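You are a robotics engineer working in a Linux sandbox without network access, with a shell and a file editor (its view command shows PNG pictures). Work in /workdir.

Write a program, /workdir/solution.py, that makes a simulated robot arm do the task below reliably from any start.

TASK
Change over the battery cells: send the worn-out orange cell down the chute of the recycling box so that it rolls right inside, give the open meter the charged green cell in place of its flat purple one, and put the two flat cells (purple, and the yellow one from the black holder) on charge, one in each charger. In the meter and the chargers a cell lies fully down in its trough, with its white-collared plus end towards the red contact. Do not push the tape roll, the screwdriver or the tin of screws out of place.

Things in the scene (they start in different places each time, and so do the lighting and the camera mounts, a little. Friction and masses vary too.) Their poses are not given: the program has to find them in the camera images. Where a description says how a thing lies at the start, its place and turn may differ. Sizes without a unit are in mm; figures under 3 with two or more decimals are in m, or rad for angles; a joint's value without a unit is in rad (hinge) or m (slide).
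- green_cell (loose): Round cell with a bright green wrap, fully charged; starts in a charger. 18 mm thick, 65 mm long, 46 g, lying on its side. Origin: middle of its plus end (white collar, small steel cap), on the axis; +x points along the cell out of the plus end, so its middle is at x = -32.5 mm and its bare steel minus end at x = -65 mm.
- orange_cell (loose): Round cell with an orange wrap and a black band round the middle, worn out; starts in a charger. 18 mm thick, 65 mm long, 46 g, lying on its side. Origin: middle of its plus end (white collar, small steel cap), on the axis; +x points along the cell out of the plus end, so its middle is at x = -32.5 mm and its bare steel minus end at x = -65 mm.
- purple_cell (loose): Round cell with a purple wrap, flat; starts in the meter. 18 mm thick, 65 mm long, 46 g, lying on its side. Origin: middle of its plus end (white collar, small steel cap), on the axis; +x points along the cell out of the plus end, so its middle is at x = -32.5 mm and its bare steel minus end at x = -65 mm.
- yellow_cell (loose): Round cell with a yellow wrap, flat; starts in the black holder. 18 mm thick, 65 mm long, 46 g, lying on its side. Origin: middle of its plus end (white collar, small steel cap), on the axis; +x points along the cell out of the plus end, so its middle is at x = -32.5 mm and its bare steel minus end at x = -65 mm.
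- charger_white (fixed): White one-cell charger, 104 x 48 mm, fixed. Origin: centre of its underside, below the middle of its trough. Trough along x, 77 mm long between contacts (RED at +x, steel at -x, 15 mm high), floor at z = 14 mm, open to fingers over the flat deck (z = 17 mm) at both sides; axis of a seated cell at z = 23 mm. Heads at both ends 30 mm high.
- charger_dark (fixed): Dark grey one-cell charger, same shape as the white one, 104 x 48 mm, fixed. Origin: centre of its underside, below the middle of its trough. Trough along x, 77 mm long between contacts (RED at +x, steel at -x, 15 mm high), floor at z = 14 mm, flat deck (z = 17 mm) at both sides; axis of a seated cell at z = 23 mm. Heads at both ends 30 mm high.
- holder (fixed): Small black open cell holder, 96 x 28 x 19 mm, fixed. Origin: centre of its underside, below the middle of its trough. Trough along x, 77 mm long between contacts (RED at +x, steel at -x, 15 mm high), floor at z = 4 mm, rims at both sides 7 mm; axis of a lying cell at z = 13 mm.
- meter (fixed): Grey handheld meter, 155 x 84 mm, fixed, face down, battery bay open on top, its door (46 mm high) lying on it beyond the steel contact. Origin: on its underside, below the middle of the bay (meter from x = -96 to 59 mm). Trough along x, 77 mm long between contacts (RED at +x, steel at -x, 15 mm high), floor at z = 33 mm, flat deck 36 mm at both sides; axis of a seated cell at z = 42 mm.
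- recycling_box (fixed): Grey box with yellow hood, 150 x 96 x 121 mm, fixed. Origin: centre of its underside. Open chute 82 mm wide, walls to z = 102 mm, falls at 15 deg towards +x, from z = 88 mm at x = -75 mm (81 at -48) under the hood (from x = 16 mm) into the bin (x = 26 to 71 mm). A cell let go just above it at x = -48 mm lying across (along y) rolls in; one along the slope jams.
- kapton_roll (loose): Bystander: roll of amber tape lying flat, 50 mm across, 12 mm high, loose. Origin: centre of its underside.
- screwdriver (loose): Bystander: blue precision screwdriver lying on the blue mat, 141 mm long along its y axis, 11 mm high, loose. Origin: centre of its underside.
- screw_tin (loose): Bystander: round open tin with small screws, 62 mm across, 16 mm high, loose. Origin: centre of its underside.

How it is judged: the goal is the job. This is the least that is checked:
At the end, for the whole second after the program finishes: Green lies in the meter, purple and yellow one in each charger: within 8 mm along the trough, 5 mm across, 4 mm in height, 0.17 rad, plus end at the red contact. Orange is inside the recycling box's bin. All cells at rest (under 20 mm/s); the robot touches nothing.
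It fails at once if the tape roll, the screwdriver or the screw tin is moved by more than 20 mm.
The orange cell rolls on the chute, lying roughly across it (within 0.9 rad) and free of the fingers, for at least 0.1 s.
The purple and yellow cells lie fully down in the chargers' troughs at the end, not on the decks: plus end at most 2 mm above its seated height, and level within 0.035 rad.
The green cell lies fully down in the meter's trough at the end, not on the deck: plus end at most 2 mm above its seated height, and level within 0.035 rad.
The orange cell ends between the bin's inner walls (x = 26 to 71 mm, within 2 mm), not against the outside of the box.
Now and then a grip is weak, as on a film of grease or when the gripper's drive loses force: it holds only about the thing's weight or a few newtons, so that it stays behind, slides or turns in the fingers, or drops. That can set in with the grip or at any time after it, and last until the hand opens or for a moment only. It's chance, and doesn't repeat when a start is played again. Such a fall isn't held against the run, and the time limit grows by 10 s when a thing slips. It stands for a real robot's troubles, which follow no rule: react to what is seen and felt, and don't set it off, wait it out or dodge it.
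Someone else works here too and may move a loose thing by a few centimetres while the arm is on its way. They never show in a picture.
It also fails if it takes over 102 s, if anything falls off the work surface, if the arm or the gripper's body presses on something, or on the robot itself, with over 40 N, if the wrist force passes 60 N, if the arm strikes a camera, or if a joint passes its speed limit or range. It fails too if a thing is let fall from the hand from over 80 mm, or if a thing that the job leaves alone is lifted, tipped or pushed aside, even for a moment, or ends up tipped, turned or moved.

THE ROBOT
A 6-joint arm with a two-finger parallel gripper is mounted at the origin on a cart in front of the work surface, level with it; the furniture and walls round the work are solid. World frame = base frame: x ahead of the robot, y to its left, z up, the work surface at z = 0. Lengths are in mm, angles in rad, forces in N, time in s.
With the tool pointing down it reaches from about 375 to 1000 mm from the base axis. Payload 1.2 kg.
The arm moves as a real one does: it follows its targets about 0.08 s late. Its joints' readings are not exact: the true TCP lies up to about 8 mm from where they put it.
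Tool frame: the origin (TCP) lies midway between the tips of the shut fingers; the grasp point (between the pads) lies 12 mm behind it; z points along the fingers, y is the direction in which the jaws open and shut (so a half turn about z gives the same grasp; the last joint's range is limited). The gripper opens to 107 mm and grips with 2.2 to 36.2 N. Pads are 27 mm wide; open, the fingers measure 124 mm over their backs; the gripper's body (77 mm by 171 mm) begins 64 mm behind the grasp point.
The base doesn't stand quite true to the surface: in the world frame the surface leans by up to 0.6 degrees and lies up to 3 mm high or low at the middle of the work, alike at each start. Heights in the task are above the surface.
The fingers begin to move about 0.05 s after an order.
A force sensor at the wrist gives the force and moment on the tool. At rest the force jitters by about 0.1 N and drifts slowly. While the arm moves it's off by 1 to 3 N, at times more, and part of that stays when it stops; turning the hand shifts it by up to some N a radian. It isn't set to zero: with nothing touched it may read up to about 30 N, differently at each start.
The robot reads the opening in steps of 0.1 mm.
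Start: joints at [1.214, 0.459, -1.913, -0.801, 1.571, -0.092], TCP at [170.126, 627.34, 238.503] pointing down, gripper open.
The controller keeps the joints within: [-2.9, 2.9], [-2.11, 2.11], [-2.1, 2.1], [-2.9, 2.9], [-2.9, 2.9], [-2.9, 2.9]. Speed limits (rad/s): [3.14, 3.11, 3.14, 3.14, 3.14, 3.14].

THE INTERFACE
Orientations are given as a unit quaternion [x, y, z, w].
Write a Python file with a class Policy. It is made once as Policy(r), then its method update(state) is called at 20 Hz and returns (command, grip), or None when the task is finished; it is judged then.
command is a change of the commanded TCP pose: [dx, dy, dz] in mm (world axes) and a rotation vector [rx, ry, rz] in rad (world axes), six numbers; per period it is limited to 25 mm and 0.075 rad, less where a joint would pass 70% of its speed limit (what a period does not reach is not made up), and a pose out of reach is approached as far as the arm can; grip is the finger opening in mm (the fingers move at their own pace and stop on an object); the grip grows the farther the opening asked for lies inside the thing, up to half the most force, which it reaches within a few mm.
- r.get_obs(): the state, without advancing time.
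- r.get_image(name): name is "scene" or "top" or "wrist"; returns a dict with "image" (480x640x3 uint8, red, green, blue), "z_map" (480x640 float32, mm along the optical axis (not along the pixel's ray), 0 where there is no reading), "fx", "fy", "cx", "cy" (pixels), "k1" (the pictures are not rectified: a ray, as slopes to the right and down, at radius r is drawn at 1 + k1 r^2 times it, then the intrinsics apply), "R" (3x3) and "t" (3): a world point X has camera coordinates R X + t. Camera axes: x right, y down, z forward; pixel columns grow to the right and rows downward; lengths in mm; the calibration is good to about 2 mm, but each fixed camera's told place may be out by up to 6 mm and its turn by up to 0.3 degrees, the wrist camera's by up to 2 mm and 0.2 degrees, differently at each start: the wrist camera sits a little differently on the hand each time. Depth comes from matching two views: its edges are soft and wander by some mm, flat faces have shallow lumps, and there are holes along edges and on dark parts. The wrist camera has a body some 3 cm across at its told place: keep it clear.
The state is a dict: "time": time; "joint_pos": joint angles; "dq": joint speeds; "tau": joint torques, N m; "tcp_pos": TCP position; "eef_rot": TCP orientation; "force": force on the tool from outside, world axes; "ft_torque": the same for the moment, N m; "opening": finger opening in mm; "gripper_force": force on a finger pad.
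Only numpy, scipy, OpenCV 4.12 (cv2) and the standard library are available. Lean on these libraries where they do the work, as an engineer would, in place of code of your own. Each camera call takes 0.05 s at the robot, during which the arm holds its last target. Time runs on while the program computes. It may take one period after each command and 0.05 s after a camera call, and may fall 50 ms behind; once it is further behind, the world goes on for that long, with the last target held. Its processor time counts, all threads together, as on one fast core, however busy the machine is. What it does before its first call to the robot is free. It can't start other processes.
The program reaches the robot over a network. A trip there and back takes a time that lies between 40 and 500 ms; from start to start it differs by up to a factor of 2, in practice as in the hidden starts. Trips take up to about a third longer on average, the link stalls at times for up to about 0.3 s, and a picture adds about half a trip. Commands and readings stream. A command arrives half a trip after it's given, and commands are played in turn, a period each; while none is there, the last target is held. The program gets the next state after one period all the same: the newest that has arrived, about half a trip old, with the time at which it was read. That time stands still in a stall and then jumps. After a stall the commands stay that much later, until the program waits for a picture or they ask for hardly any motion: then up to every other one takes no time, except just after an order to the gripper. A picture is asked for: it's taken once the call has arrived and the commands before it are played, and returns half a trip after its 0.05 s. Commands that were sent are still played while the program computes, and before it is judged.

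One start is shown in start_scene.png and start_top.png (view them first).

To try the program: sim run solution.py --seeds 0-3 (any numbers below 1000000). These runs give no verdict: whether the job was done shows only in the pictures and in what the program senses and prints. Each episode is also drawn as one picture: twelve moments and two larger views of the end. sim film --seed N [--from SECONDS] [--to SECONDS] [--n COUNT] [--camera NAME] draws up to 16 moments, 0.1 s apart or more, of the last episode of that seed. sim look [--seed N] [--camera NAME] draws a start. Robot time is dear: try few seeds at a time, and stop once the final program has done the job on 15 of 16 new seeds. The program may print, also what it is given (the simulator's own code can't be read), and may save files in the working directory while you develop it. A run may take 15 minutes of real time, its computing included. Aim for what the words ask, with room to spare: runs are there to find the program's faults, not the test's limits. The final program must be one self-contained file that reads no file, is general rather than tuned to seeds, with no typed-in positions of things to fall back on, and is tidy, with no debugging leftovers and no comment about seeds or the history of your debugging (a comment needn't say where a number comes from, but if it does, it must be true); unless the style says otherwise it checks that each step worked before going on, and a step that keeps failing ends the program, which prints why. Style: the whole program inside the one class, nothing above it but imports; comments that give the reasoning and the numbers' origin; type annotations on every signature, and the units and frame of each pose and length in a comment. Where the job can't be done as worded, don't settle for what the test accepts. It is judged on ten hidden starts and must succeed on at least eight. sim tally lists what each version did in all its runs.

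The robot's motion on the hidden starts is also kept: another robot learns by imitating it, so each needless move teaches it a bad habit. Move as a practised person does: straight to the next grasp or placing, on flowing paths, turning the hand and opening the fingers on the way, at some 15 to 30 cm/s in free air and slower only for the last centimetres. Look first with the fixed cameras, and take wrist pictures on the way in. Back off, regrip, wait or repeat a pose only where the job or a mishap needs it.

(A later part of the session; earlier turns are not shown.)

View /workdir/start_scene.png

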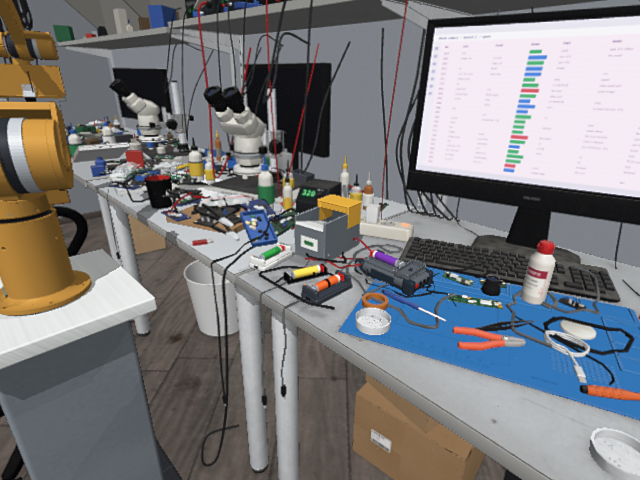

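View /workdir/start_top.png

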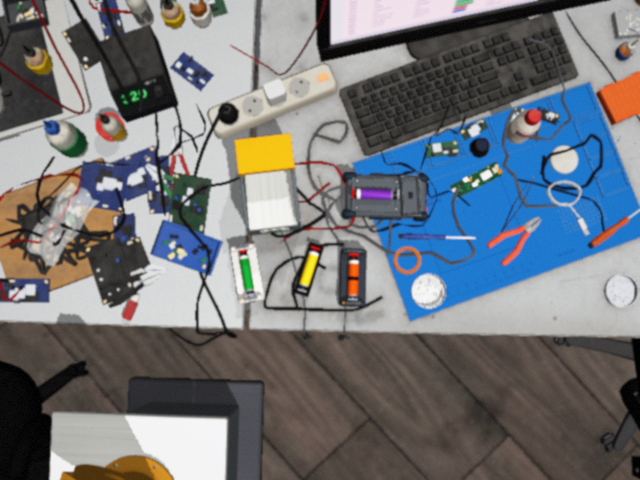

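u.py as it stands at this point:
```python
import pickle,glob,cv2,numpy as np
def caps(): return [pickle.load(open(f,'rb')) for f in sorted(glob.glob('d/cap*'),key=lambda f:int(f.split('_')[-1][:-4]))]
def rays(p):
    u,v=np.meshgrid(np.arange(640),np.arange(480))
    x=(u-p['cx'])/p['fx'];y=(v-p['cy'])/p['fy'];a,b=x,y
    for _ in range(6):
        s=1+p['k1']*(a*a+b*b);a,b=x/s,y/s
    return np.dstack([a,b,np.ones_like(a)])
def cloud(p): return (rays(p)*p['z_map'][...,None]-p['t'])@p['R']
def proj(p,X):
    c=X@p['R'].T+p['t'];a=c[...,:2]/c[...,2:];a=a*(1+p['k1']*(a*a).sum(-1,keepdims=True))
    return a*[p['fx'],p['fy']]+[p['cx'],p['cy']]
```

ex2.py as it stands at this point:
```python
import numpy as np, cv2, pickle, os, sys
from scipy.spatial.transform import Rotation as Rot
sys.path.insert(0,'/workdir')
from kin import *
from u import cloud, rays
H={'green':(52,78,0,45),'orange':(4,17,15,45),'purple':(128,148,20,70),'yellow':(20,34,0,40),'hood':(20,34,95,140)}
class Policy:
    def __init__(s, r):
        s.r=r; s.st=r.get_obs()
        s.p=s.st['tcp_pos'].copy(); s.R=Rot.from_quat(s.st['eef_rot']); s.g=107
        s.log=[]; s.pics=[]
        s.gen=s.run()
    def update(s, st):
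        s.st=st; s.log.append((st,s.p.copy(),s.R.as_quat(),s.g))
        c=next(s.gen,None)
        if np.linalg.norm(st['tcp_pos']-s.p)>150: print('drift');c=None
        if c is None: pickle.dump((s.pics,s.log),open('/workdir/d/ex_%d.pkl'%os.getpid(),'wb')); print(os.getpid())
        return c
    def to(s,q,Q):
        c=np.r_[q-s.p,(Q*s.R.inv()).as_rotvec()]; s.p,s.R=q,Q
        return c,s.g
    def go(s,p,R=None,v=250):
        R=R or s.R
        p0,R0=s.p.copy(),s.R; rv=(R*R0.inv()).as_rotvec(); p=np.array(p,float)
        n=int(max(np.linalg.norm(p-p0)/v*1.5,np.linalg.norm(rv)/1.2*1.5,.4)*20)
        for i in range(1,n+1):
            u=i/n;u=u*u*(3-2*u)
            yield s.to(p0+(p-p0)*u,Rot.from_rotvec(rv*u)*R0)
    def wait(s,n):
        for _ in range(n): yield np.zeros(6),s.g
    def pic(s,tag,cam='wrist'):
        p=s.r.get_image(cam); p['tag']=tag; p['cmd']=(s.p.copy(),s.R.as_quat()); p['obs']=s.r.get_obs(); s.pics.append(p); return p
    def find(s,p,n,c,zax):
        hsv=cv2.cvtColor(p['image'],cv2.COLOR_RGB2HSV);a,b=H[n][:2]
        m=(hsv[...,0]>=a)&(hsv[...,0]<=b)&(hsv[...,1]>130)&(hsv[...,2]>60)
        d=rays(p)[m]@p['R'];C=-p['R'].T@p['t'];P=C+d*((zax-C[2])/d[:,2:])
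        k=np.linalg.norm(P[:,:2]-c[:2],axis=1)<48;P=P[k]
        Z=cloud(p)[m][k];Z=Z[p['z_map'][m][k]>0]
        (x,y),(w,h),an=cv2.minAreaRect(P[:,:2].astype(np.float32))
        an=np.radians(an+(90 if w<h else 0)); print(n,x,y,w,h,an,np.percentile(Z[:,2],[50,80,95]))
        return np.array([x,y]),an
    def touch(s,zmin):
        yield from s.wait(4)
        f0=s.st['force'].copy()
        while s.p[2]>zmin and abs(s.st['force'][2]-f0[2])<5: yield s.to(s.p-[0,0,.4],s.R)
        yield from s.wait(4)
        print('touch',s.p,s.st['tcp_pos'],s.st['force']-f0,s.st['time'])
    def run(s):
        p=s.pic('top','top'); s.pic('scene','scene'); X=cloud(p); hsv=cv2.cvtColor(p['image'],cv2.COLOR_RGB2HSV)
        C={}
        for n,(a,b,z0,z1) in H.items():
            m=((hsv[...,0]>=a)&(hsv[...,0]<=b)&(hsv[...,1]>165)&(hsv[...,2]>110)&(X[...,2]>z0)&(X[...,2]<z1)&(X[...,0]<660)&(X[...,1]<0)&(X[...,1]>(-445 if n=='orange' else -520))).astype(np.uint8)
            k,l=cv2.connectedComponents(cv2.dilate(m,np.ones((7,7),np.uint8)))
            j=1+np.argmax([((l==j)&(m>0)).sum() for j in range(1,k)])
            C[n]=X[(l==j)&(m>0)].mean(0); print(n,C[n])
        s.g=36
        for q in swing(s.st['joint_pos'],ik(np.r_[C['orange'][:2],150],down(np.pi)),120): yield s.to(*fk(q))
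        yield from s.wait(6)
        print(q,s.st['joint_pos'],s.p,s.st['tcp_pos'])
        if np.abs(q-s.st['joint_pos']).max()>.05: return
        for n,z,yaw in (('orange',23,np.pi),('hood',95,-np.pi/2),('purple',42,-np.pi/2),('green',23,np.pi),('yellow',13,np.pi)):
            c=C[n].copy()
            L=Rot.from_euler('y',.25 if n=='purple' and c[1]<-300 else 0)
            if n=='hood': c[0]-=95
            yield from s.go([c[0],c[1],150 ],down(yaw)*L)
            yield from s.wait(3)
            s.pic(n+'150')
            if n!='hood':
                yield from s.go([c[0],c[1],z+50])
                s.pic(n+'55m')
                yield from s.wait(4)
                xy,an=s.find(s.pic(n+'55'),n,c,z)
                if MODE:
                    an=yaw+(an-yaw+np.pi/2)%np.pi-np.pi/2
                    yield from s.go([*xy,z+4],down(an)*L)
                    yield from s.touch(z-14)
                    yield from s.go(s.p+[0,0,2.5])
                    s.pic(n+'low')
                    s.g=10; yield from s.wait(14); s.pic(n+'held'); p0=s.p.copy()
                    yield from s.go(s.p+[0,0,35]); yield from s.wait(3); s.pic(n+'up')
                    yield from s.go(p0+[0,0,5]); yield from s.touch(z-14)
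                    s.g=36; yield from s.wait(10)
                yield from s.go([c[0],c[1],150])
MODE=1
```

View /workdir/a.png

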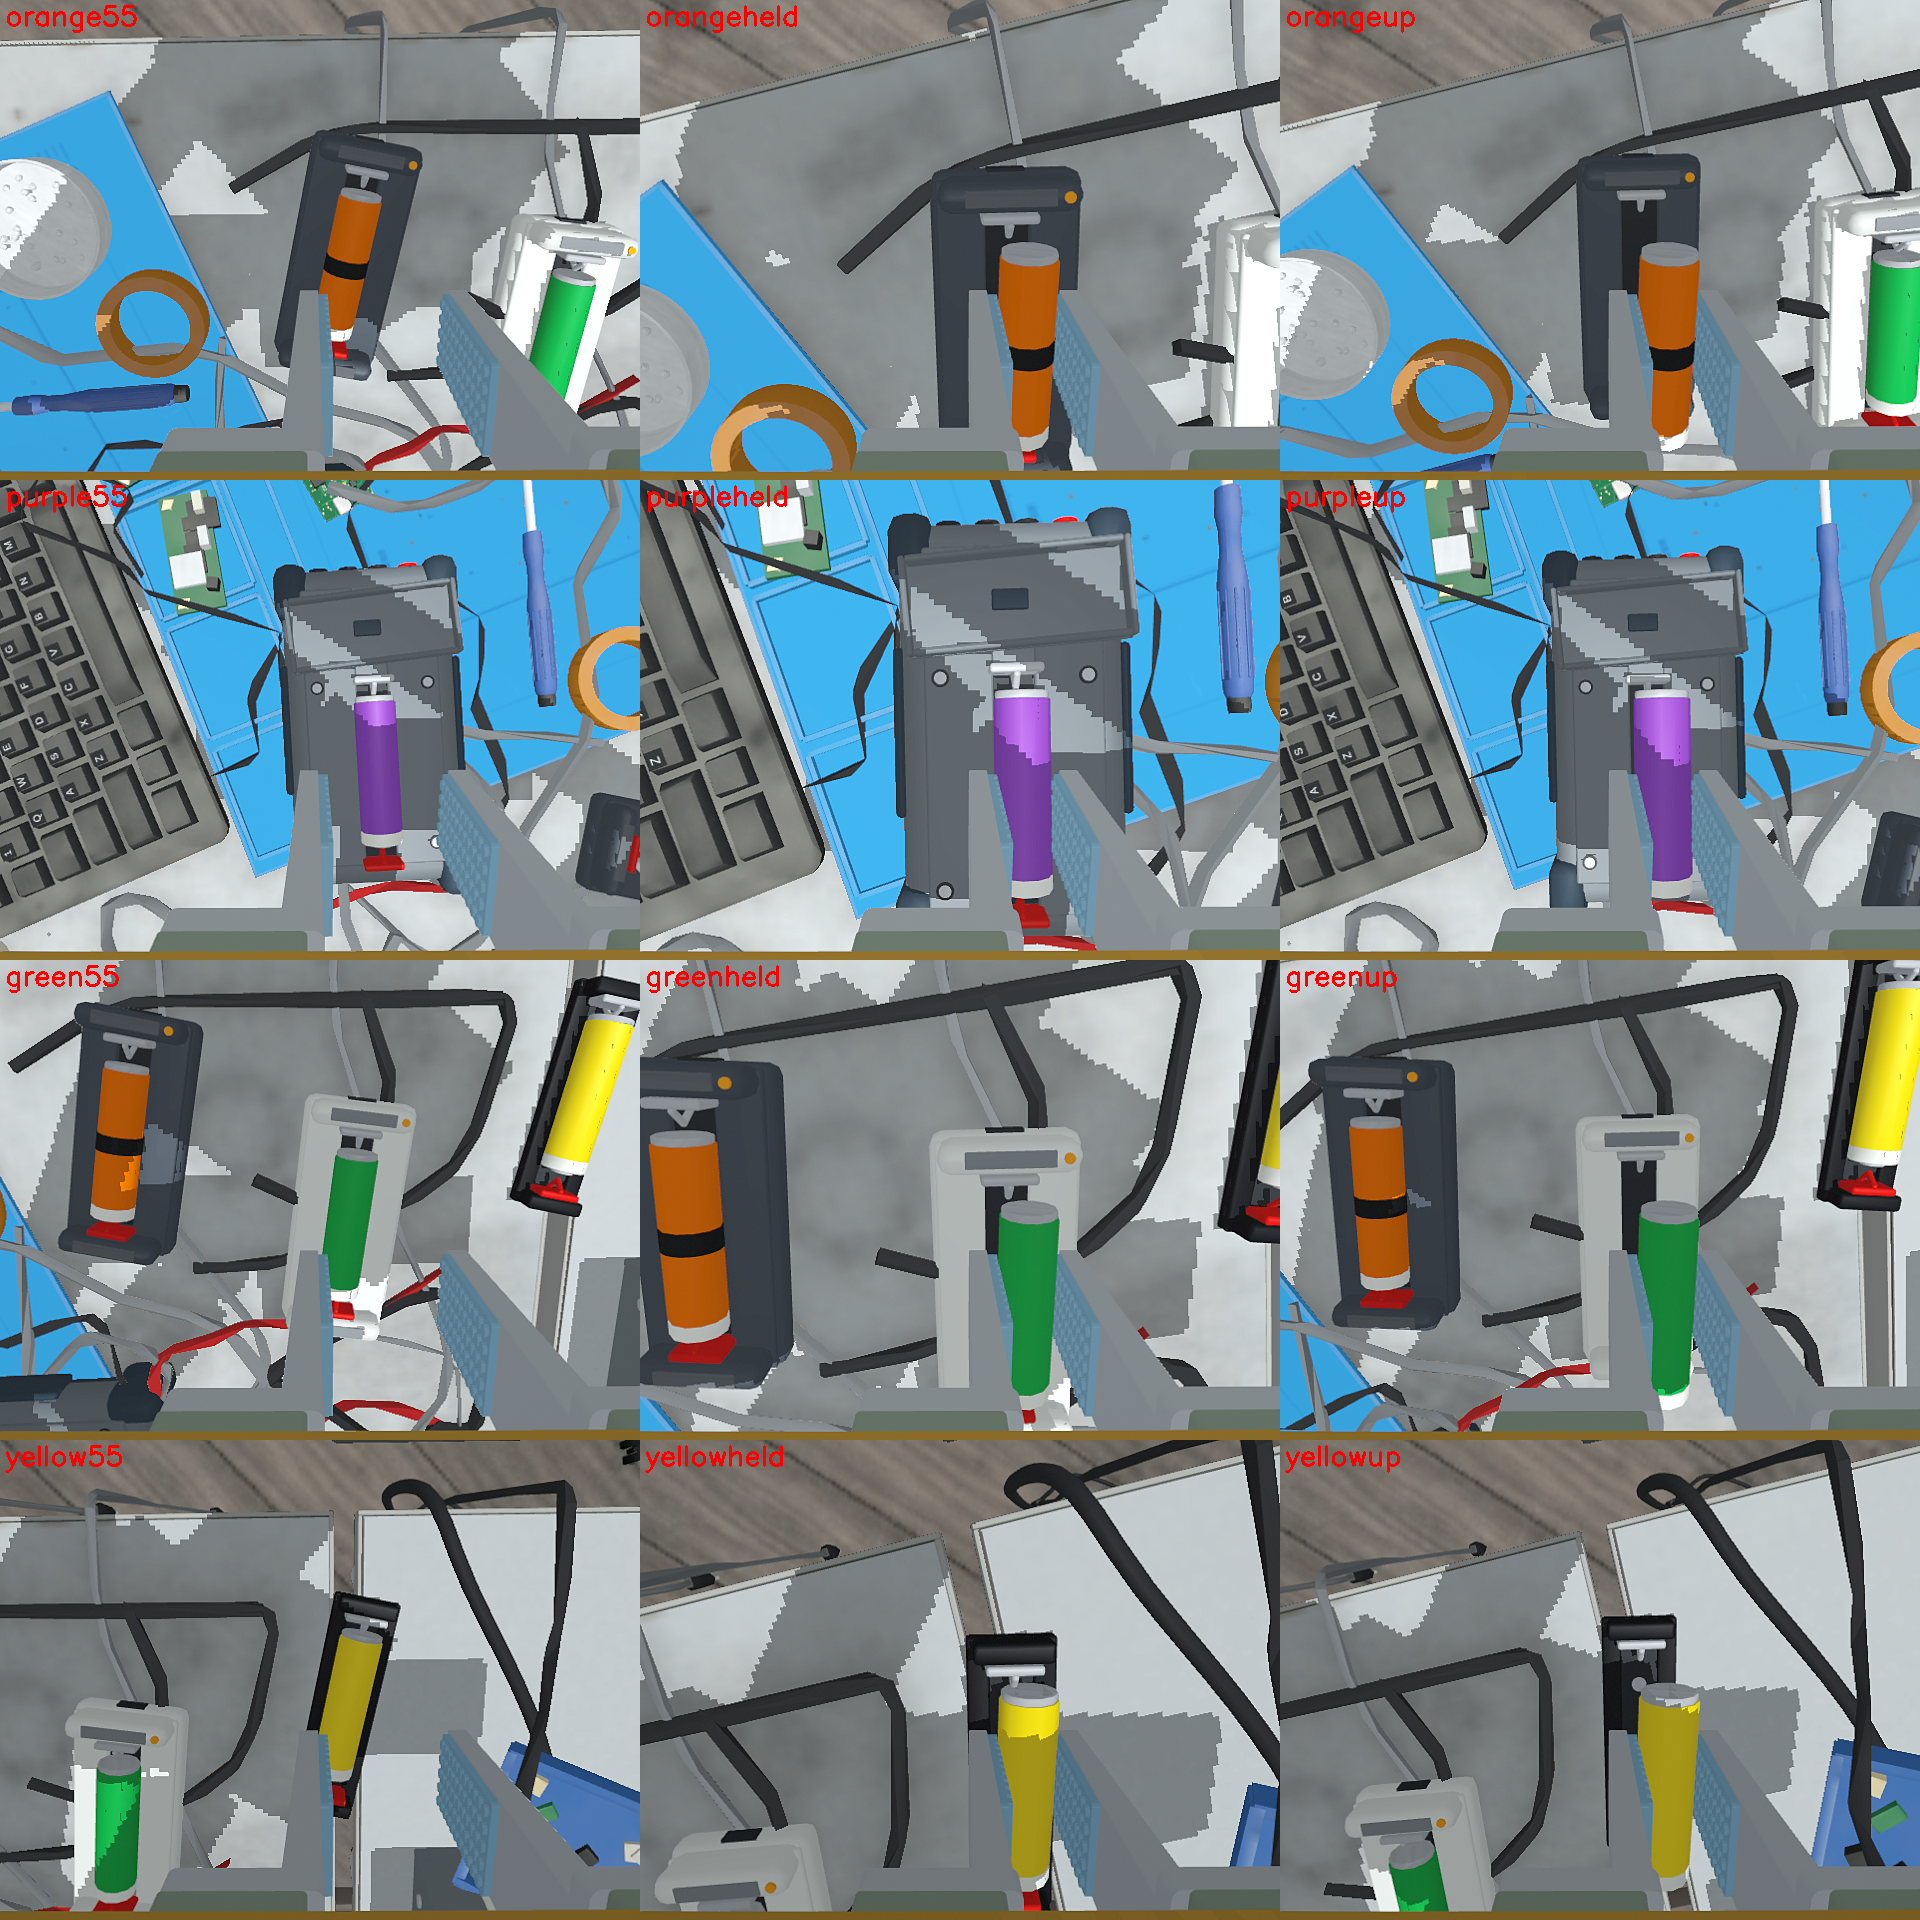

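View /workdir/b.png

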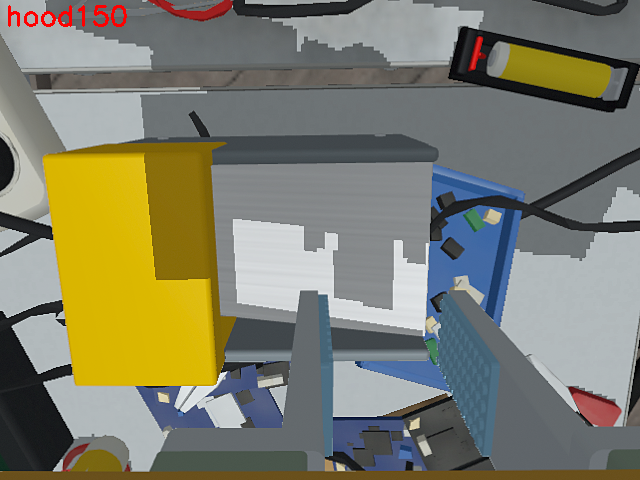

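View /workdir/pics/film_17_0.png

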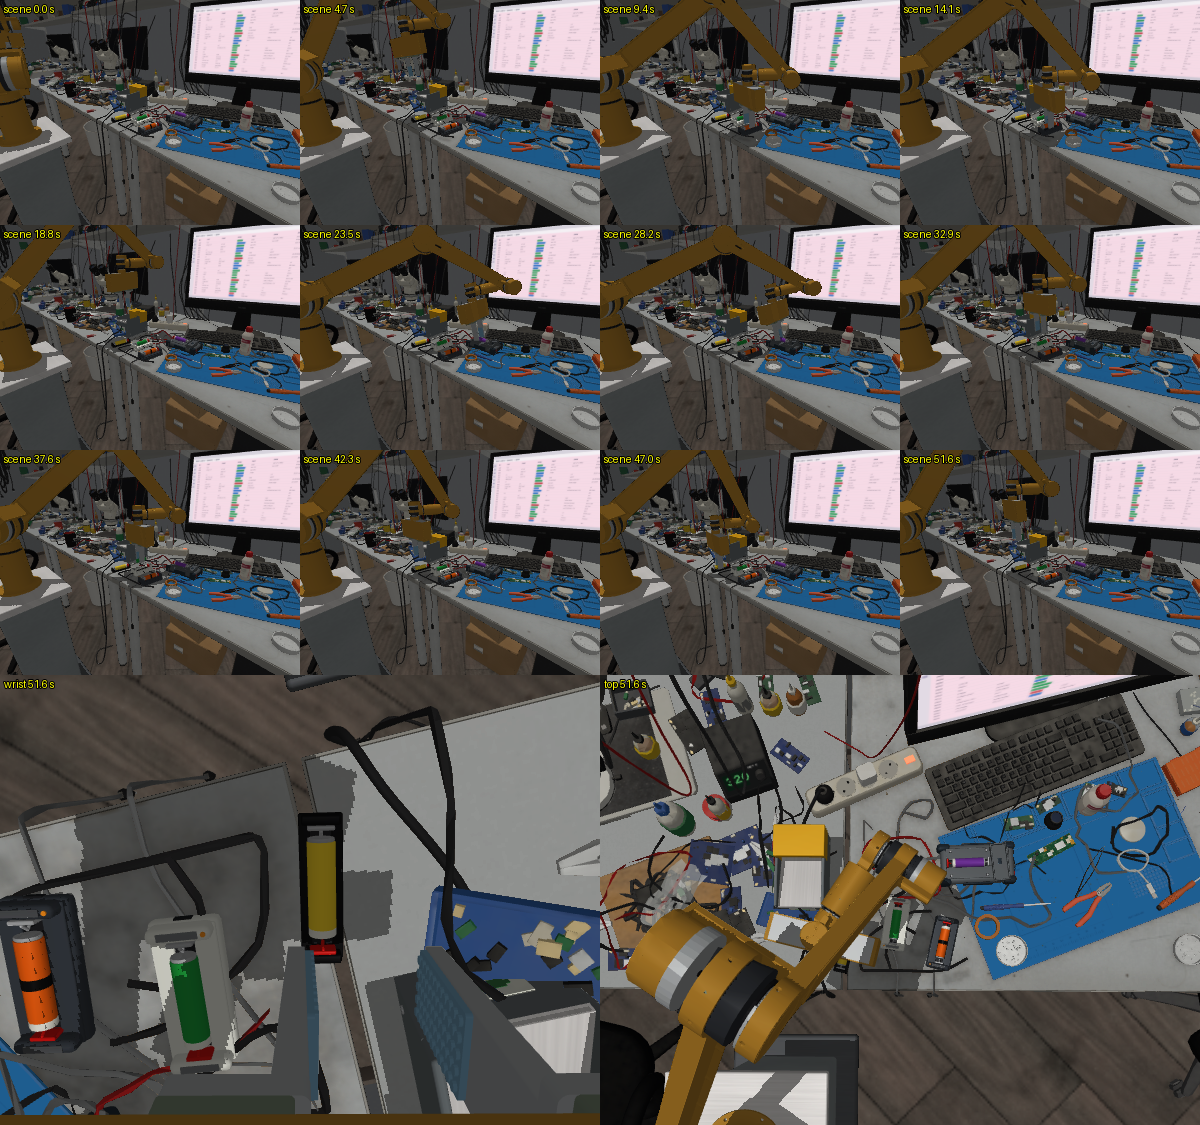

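```bash
cd /workdir; python3 - <<'E'
s=open('ex2.py').read()
a=s.index("        s.g=36\n        for q in swing")
s=s[:a]+'''        s.g=36
        n=min(('green','orange','purple'),key=lambda n:N[n]); c=C[n]; z,yaw=(42,-np.pi/2) if n=='purple' else (23,np.pi)
        for q in swing(s.st['joint_pos'],ik(np.r_[c[:2],130],down(yaw)),110): yield s.to(*fk(q))
        yield from s.wait(5)
        print(s.p-s.st['tcp_pos'])
        s.p=s.st['tcp_pos'].copy(); s.R=Rot.from_quat(s.st['eef_rot'])
        s.pic(n+'130')
        c=c-down(yaw).apply([18,0,0])
        yield from s.go([c[0],c[1],z+45],down(yaw)); s.pic(n+'45')
        yield from s.go([c[0],c[1],z+45],down(yaw)*Rot.from_euler('y',-.3)); s.pic(n+'t')
'''
s=s.replace("C={}","C={};N={}").replace("print(n,C[n])","N[n]=((l==j)&(m>0)).sum(); print(n,C[n],N[n])")
open('ex3.py','w').write(s)
E
sim run ex3.py --seeds 7,46,56,25,19,2 | grep -v picture; ls d
```

```text
seed 7: ran (8.54 s, 0.08 s of it while the program computed)
  peaks (forces smoothed over 0.04 s; joint_speed as a share of its limit): {'wrist_N': 1.43, 'joint_speed': 0.53}
  printed:
    green [501.53423716 -86.71961082  29.39617442] 52
    orange [ 401.75903443 -389.46589803   19.52095496] 209
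    purple [ 556.24295098 -433.31662796   37.30165875] 229
    yellow [ 404.0961562  -300.37710952    6.51209772] 283
    hood [ 607.91713399 -206.25185577  109.73913046] 1695
    [ 2.72805752 -3.63273722 -0.54530286]
    2030
seed 46: ran (8.51 s, 0.07 s of it while the program computed)
  peaks (forces smoothed over 0.04 s; joint_speed as a share of its limit): {'wrist_N': 1.44, 'joint_speed': 0.53}
  printed:
    green [ 499.28931702 -105.6060365    19.67613101] 58
    orange [ 406.38434176 -328.80160538   17.83927644] 116
    purple [ 553.96297076 -242.18999085   33.24664207] 237
    yellow [ 410.17210187 -403.26108959    6.7661667 ] 281
    hood [ 607.84701202 -444.28253629  108.17693927] 1731
    [ 2.74116999 -3.80469205 -0.54393551]
    2028
seed 56: ran (8.52 s, 0.1 s of it while the program computed)
  peaks (forces smoothed over 0.04 s; joint_speed as a share of its limit): {'wrist_N': 1.44, 'joint_speed': 0.53}
  printed:
    green [500.85830466 -98.47776144  33.66501918] 58
    orange [ 402.57955362 -366.75222152   30.52590207] 287
    purple [ 561.84124601 -446.90645379   49.76980318] 239
    yellow [ 385.44538293 -291.06912839   20.43842381] 309
    hood [ 601.65335035 -235.95491128  120.57617528] 1764
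    [ 2.73105844 -3.7328863  -0.54137902]
    2032
seed 25: ran (8.66 s, 0.07 s of it while the program computed)
  peaks (forces smoothed over 0.04 s; joint_speed as a share of its limit): {'wrist_N': 1.41, 'joint_speed': 0.53}
  printed:
    green [ 413.01233147 -102.72548812   17.75446402] 80
    orange [ 382.87188797 -362.43121269   18.9971124 ] 196
    purple [ 550.1241161  -429.34723806   36.1717834 ] 157
    yellow [ 371.42784901 -265.40089243    6.12621642] 245
    hood [ 595.30818184 -228.33980006  106.93188185] 1590
    [ 2.68630913 -4.00179339 -0.55926721]
    2031
seed 19: ran (8.57 s)
  peaks (forces smoothed over 0.04 s; joint_speed as a share of its limit): {'wrist_N': 1.76, 'joint_speed': 0.49}
  printed:
    green [ 392.32497969 -350.3984292    19.2456195 ] 183
    orange [433.0454167  -99.81471063  23.82394021] 55
    purple [ 559.11545497 -421.5924109    35.87762852] 201
    yellow [ 402.45751204 -249.77041147    6.38532025] 267
    hood [ 602.33360636 -212.80934429  108.99503058] 1488
    [ 2.80241584 -4.19597416 -0.7422189 ]
    2060
seed 2: ran (8.87 s)
  peaks (forces smoothed over 0.04 s; joint_speed as a share of its limit): {'wrist_N': 1.35, 'joint_speed': 0.7}
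  printed:
    green [ 437.50232746 -277.93478318   37.35580081] 188
    orange [ 398.10726918 -374.28345129   27.79945404] 271
    purple [ 562.487276   -130.43107522   53.89582581] 74
    yellow [ 399.10942452 -191.44473138   22.147352  ] 302
    hood [ 602.78595384 -425.04582783  121.99950393] 1737
    [ 20.02225222 -60.30262996 -12.74409504]
    2064
6 run
cap0_871.pkl
cap1_872.pkl
cap2_922.pkl
cap3_925.pkl
cap4_926.pkl
cap5_928.pkl
cap6_961.pkl
cap7_964.pkl
cap8_971.pkl
cap9_975.pkl
ex_1808.pkl
ex_1962.pkl
ex_2028.pkl
ex_2030.pkl
ex_2031.pkl
ex_2032.pkl
ex_2060.pkl
ex_2064.pkl
```

```bash
cd /workdir; cat > v4.py <<'E'
from u import *
rows=[]
for f in (2030,2028,2032,2031,2060,2064):
    pics,log=pickle.load(open(f'd/ex_{f}.pkl','rb'))
    r=[p['image'][40:400,130:610,::-1] for p in pics[2:]]
    p=pics[3];z=cloud(p)[...,2];c=cv2.applyColorMap(np.clip(z/60*255,0,255).astype(np.uint8),cv2.COLORMAP_TURBO);c[p['z_map']==0]=0
    rows.append(np.hstack(r+[c[40:400,130:610]]))
cv2.imwrite('a.png',np.vstack(rows[:3]));cv2.imwrite('b.png',np.vstack(rows[3:]))
E
python3 v4.py
```

View /workdir/a.png

View /workdir/b.png

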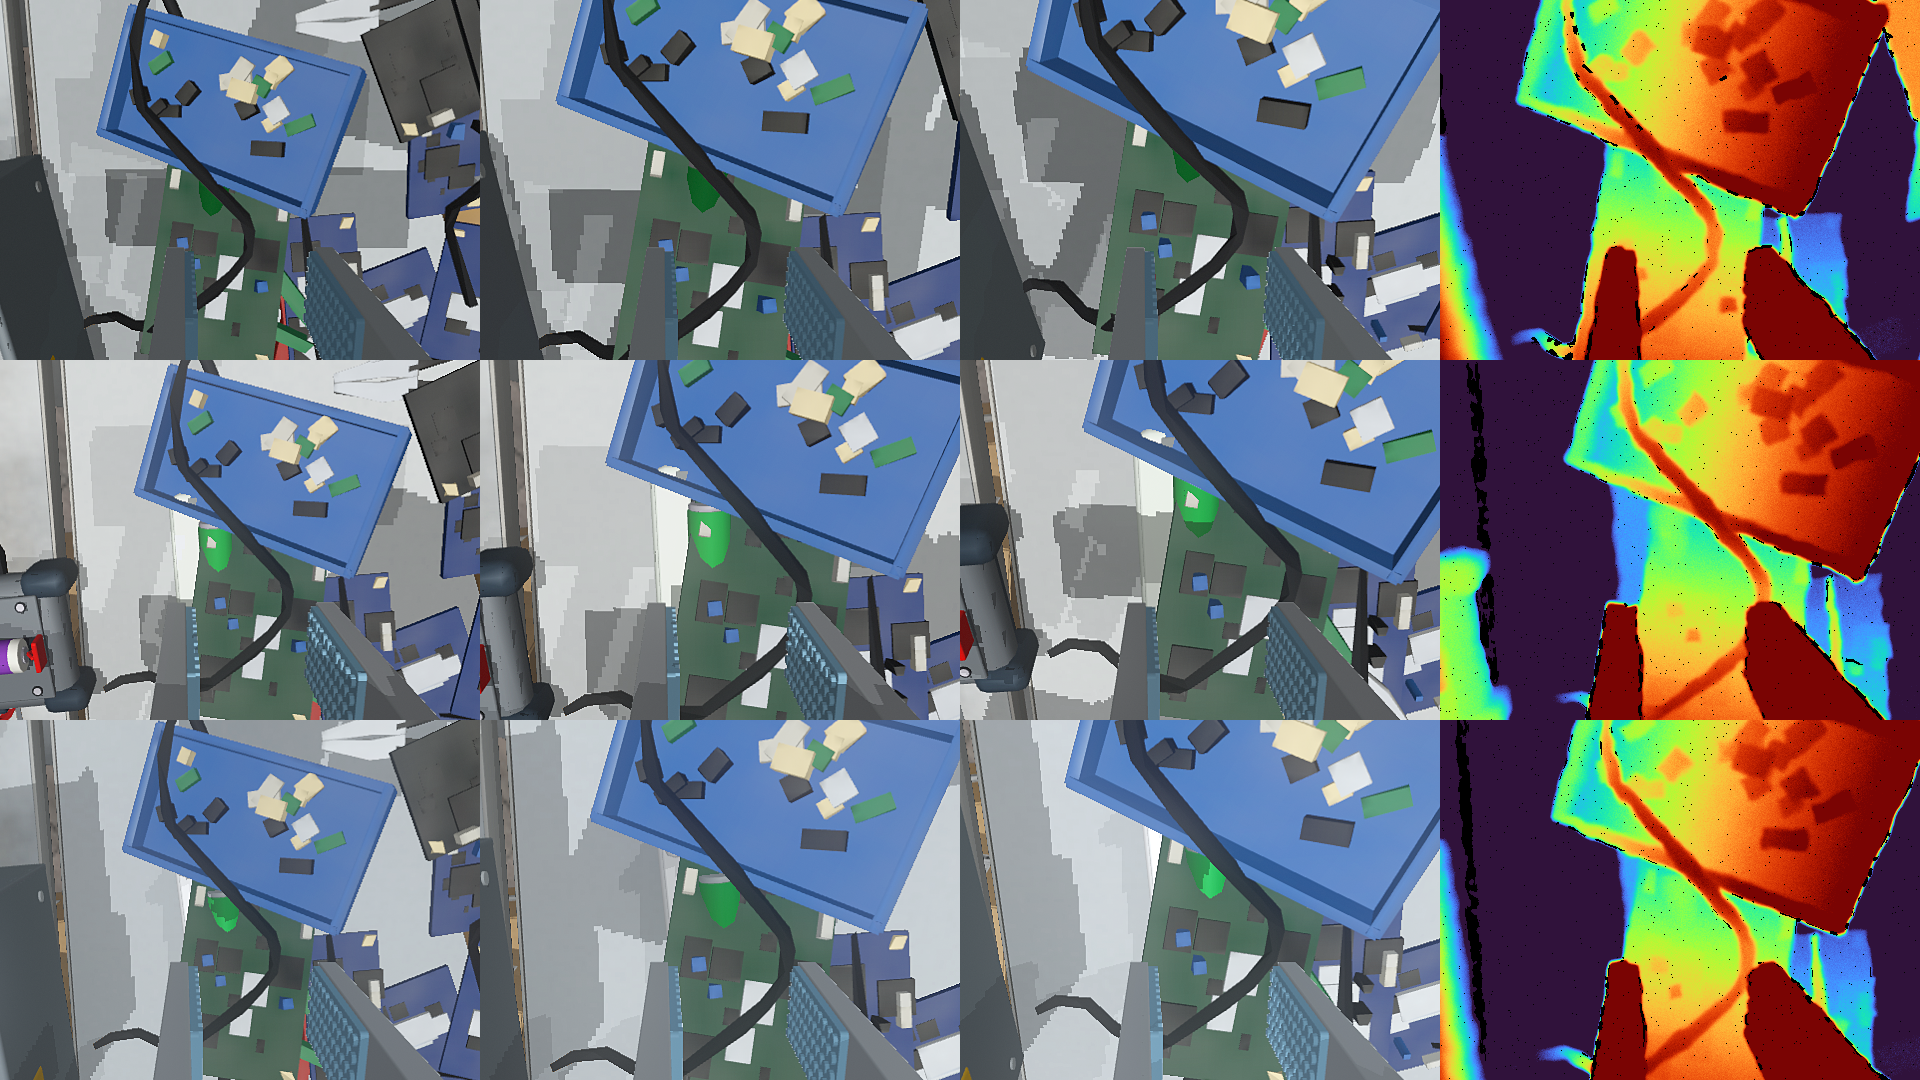

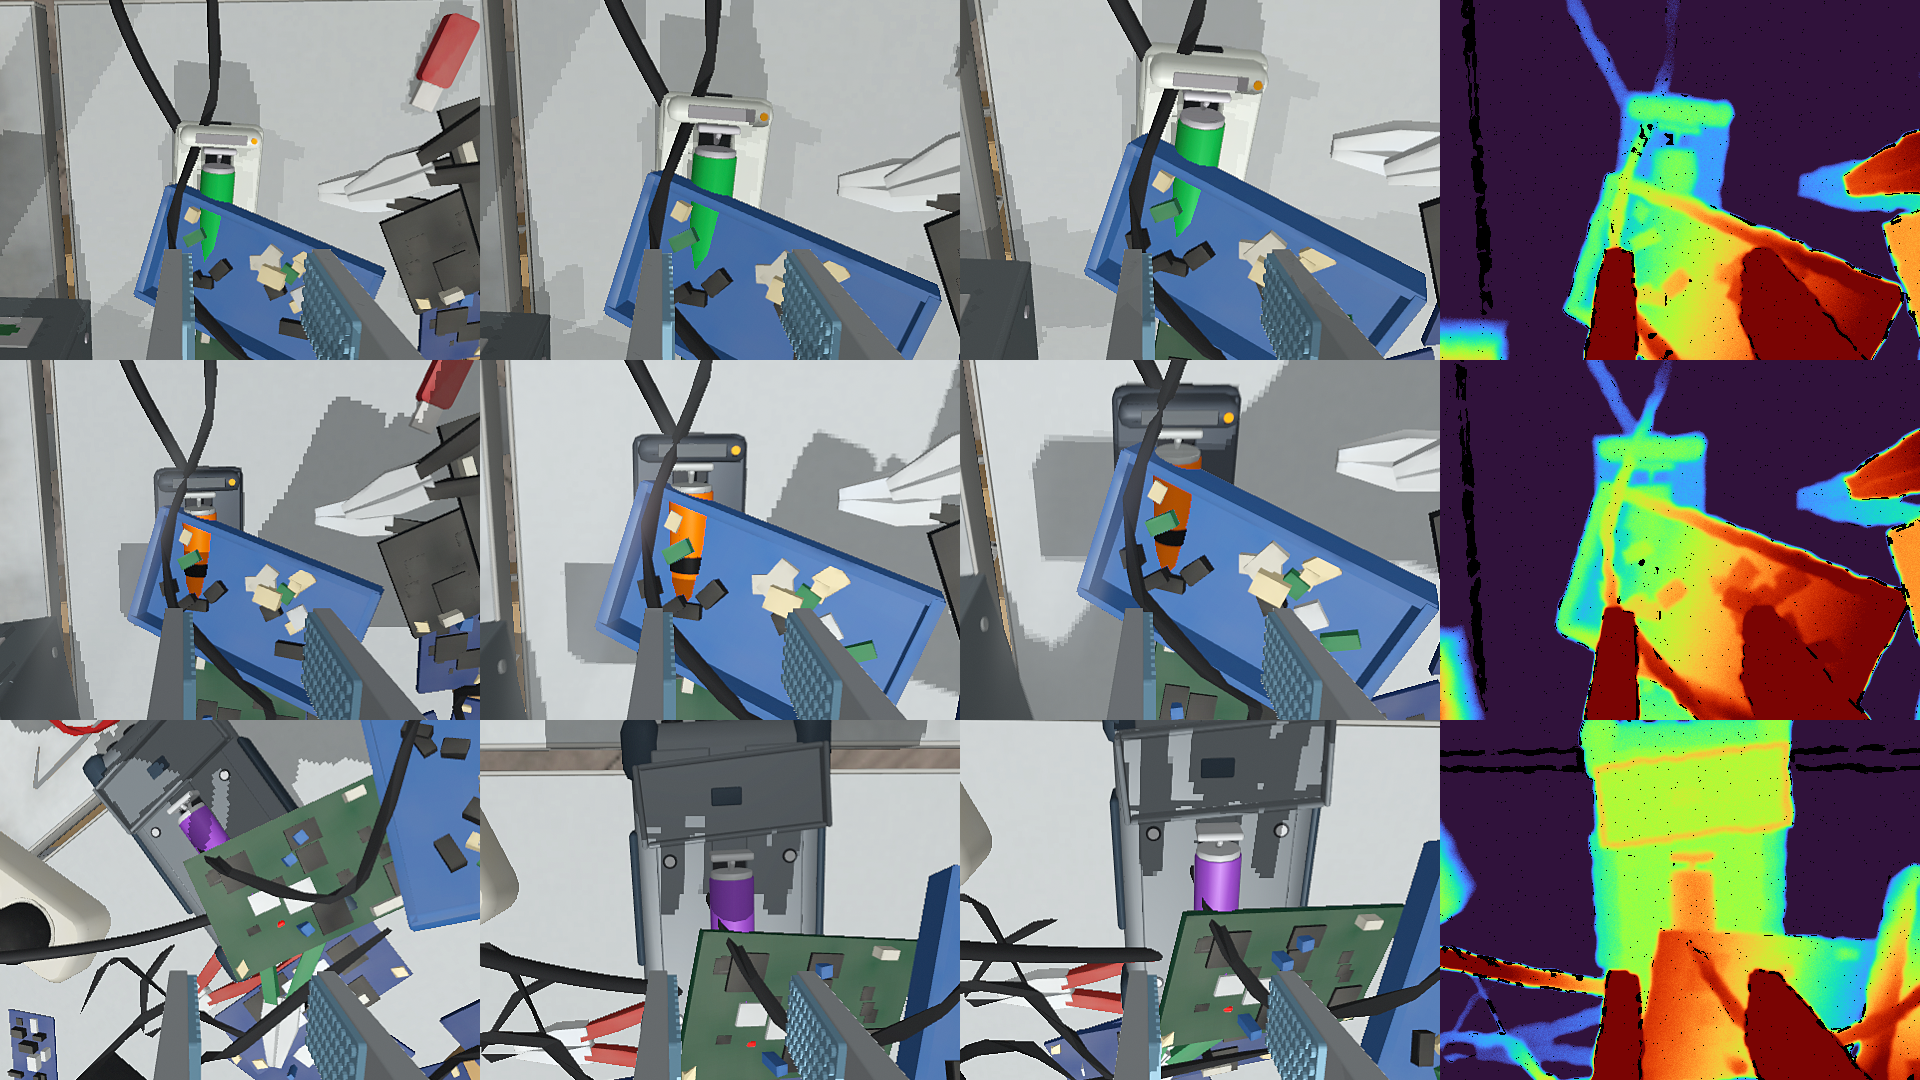

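```bash
cd /workdir; python3 - <<'E'
s=open('ex2.py').read()
a=s.index("        s.g=36\n        for q in swing")
s=s[:a]+'''        s.g=36
        q0=s.st['joint_pos'].copy(); q0[3]=np.pi/2-q0[1]+q0[2]; s.p,s.R=fk(q0)
        for q in swing(q0,ik(np.r_[380,-480,150],down(np.pi)),120): yield s.to(*fk(q))
        yield from s.wait(5)
        print(s.p-s.st['tcp_pos'])
        for y in (np.pi,np.pi*1.25,np.pi*.75):
            yield from s.go([380,-480,150],down(y)); yield from s.wait(3); s.pic('s','scene'); s.pic('t','top'); s.pic('w')
'''
open('ex4.py','w').write(s)
E
sim run ex4.py --seeds 0 | tail -5
cat > t3.py <<'E'
from u import *
np.set_printoptions(suppress=True,precision=2,linewidth=170)
from scipy.spatial.transform import Rotation as Rot
for d in caps():
    p=d['wrist'];o=d['obs'];X=(cloud(p)-o['tcp_pos'])@Rot.from_quat(o['eef_rot']).as_matrix()
    hsv=cv2.cvtColor(p['image'],cv2.COLOR_RGB2HSV)
    m=(hsv[...,0]>92)&(hsv[...,0]<108)&(hsv[...,1]>60)&(p['z_map']<200)&(p['z_map']>0)
    out=[]
    for sl in (np.s_[:,:320],np.s_[:,320:]):
        v,u=np.nonzero(m[sl]);P=X[sl][m[sl]];out+=[u.min(),u.max(),v.min(),v.max(),np.median(P,0)]
    print(*out, np.median(X[472,200:400],0))
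E
python3 t3.py
```

```text
    hood [ 589.82669351 -112.37633675  118.84308209]
    [-0.01293559 -0.09699395 -0.38997867]
    2168
seed 0 drawn, picture: /workdir/pics/film_24_0.png
1 run
159 210 293 454 [  1.52 -55.45 -36.27] 219 319 293 453 [  0.18  51.79 -32.92] [ 20.21 -24.1  -96.51]
167 218 295 456 [  0.97 -53.49 -36.73] 225 319 294 454 [ -0.74  53.93 -31.71] [ 14.98 -22.28 -90.02]
167 217 295 454 [  0.04 -54.1  -34.51] 225 319 295 455 [ -1.35  53.85 -30.92] [ 17.84 -22.27 -93.56]
167 217 285 443 [  4.24 -53.45 -36.46] 224 319 285 444 [  2.14  53.35 -31.27] [ 22.76 -23.62 -99.68]
164 215 292 452 [  2.32 -53.98 -37.37] 225 319 291 451 [  0.77  53.08 -32.05] [ 21.41 -24.07 -98.01]
166 217 288 446 [  1.95 -54.17 -34.57] 221 319 287 444 [  1.17  53.25 -31.23] [ 21.57 -23.93 -98.2 ]
166 216 292 454 [  2.48 -53.39 -38.4 ] 227 319 292 453 [  0.56  53.64 -31.64] [ 20.61 -23.96 -97.  ]
162 214 292 451 [  2.16 -54.66 -36.28] 223 319 291 451 [  0.5   52.69 -32.49] [ 21.26 -24.09 -97.82]
161 213 292 453 [  1.83 -54.77 -36.43] 222 319 293 453 [ -0.    52.42 -32.7 ] [ 20.71 -24.09 -97.13]
57 218 291 452 [  2.29 -53.31 -36.88] 226 319 291 451 [  0.39  53.83 -31.5 ] [ 21.17 -24.08 -97.69]
```

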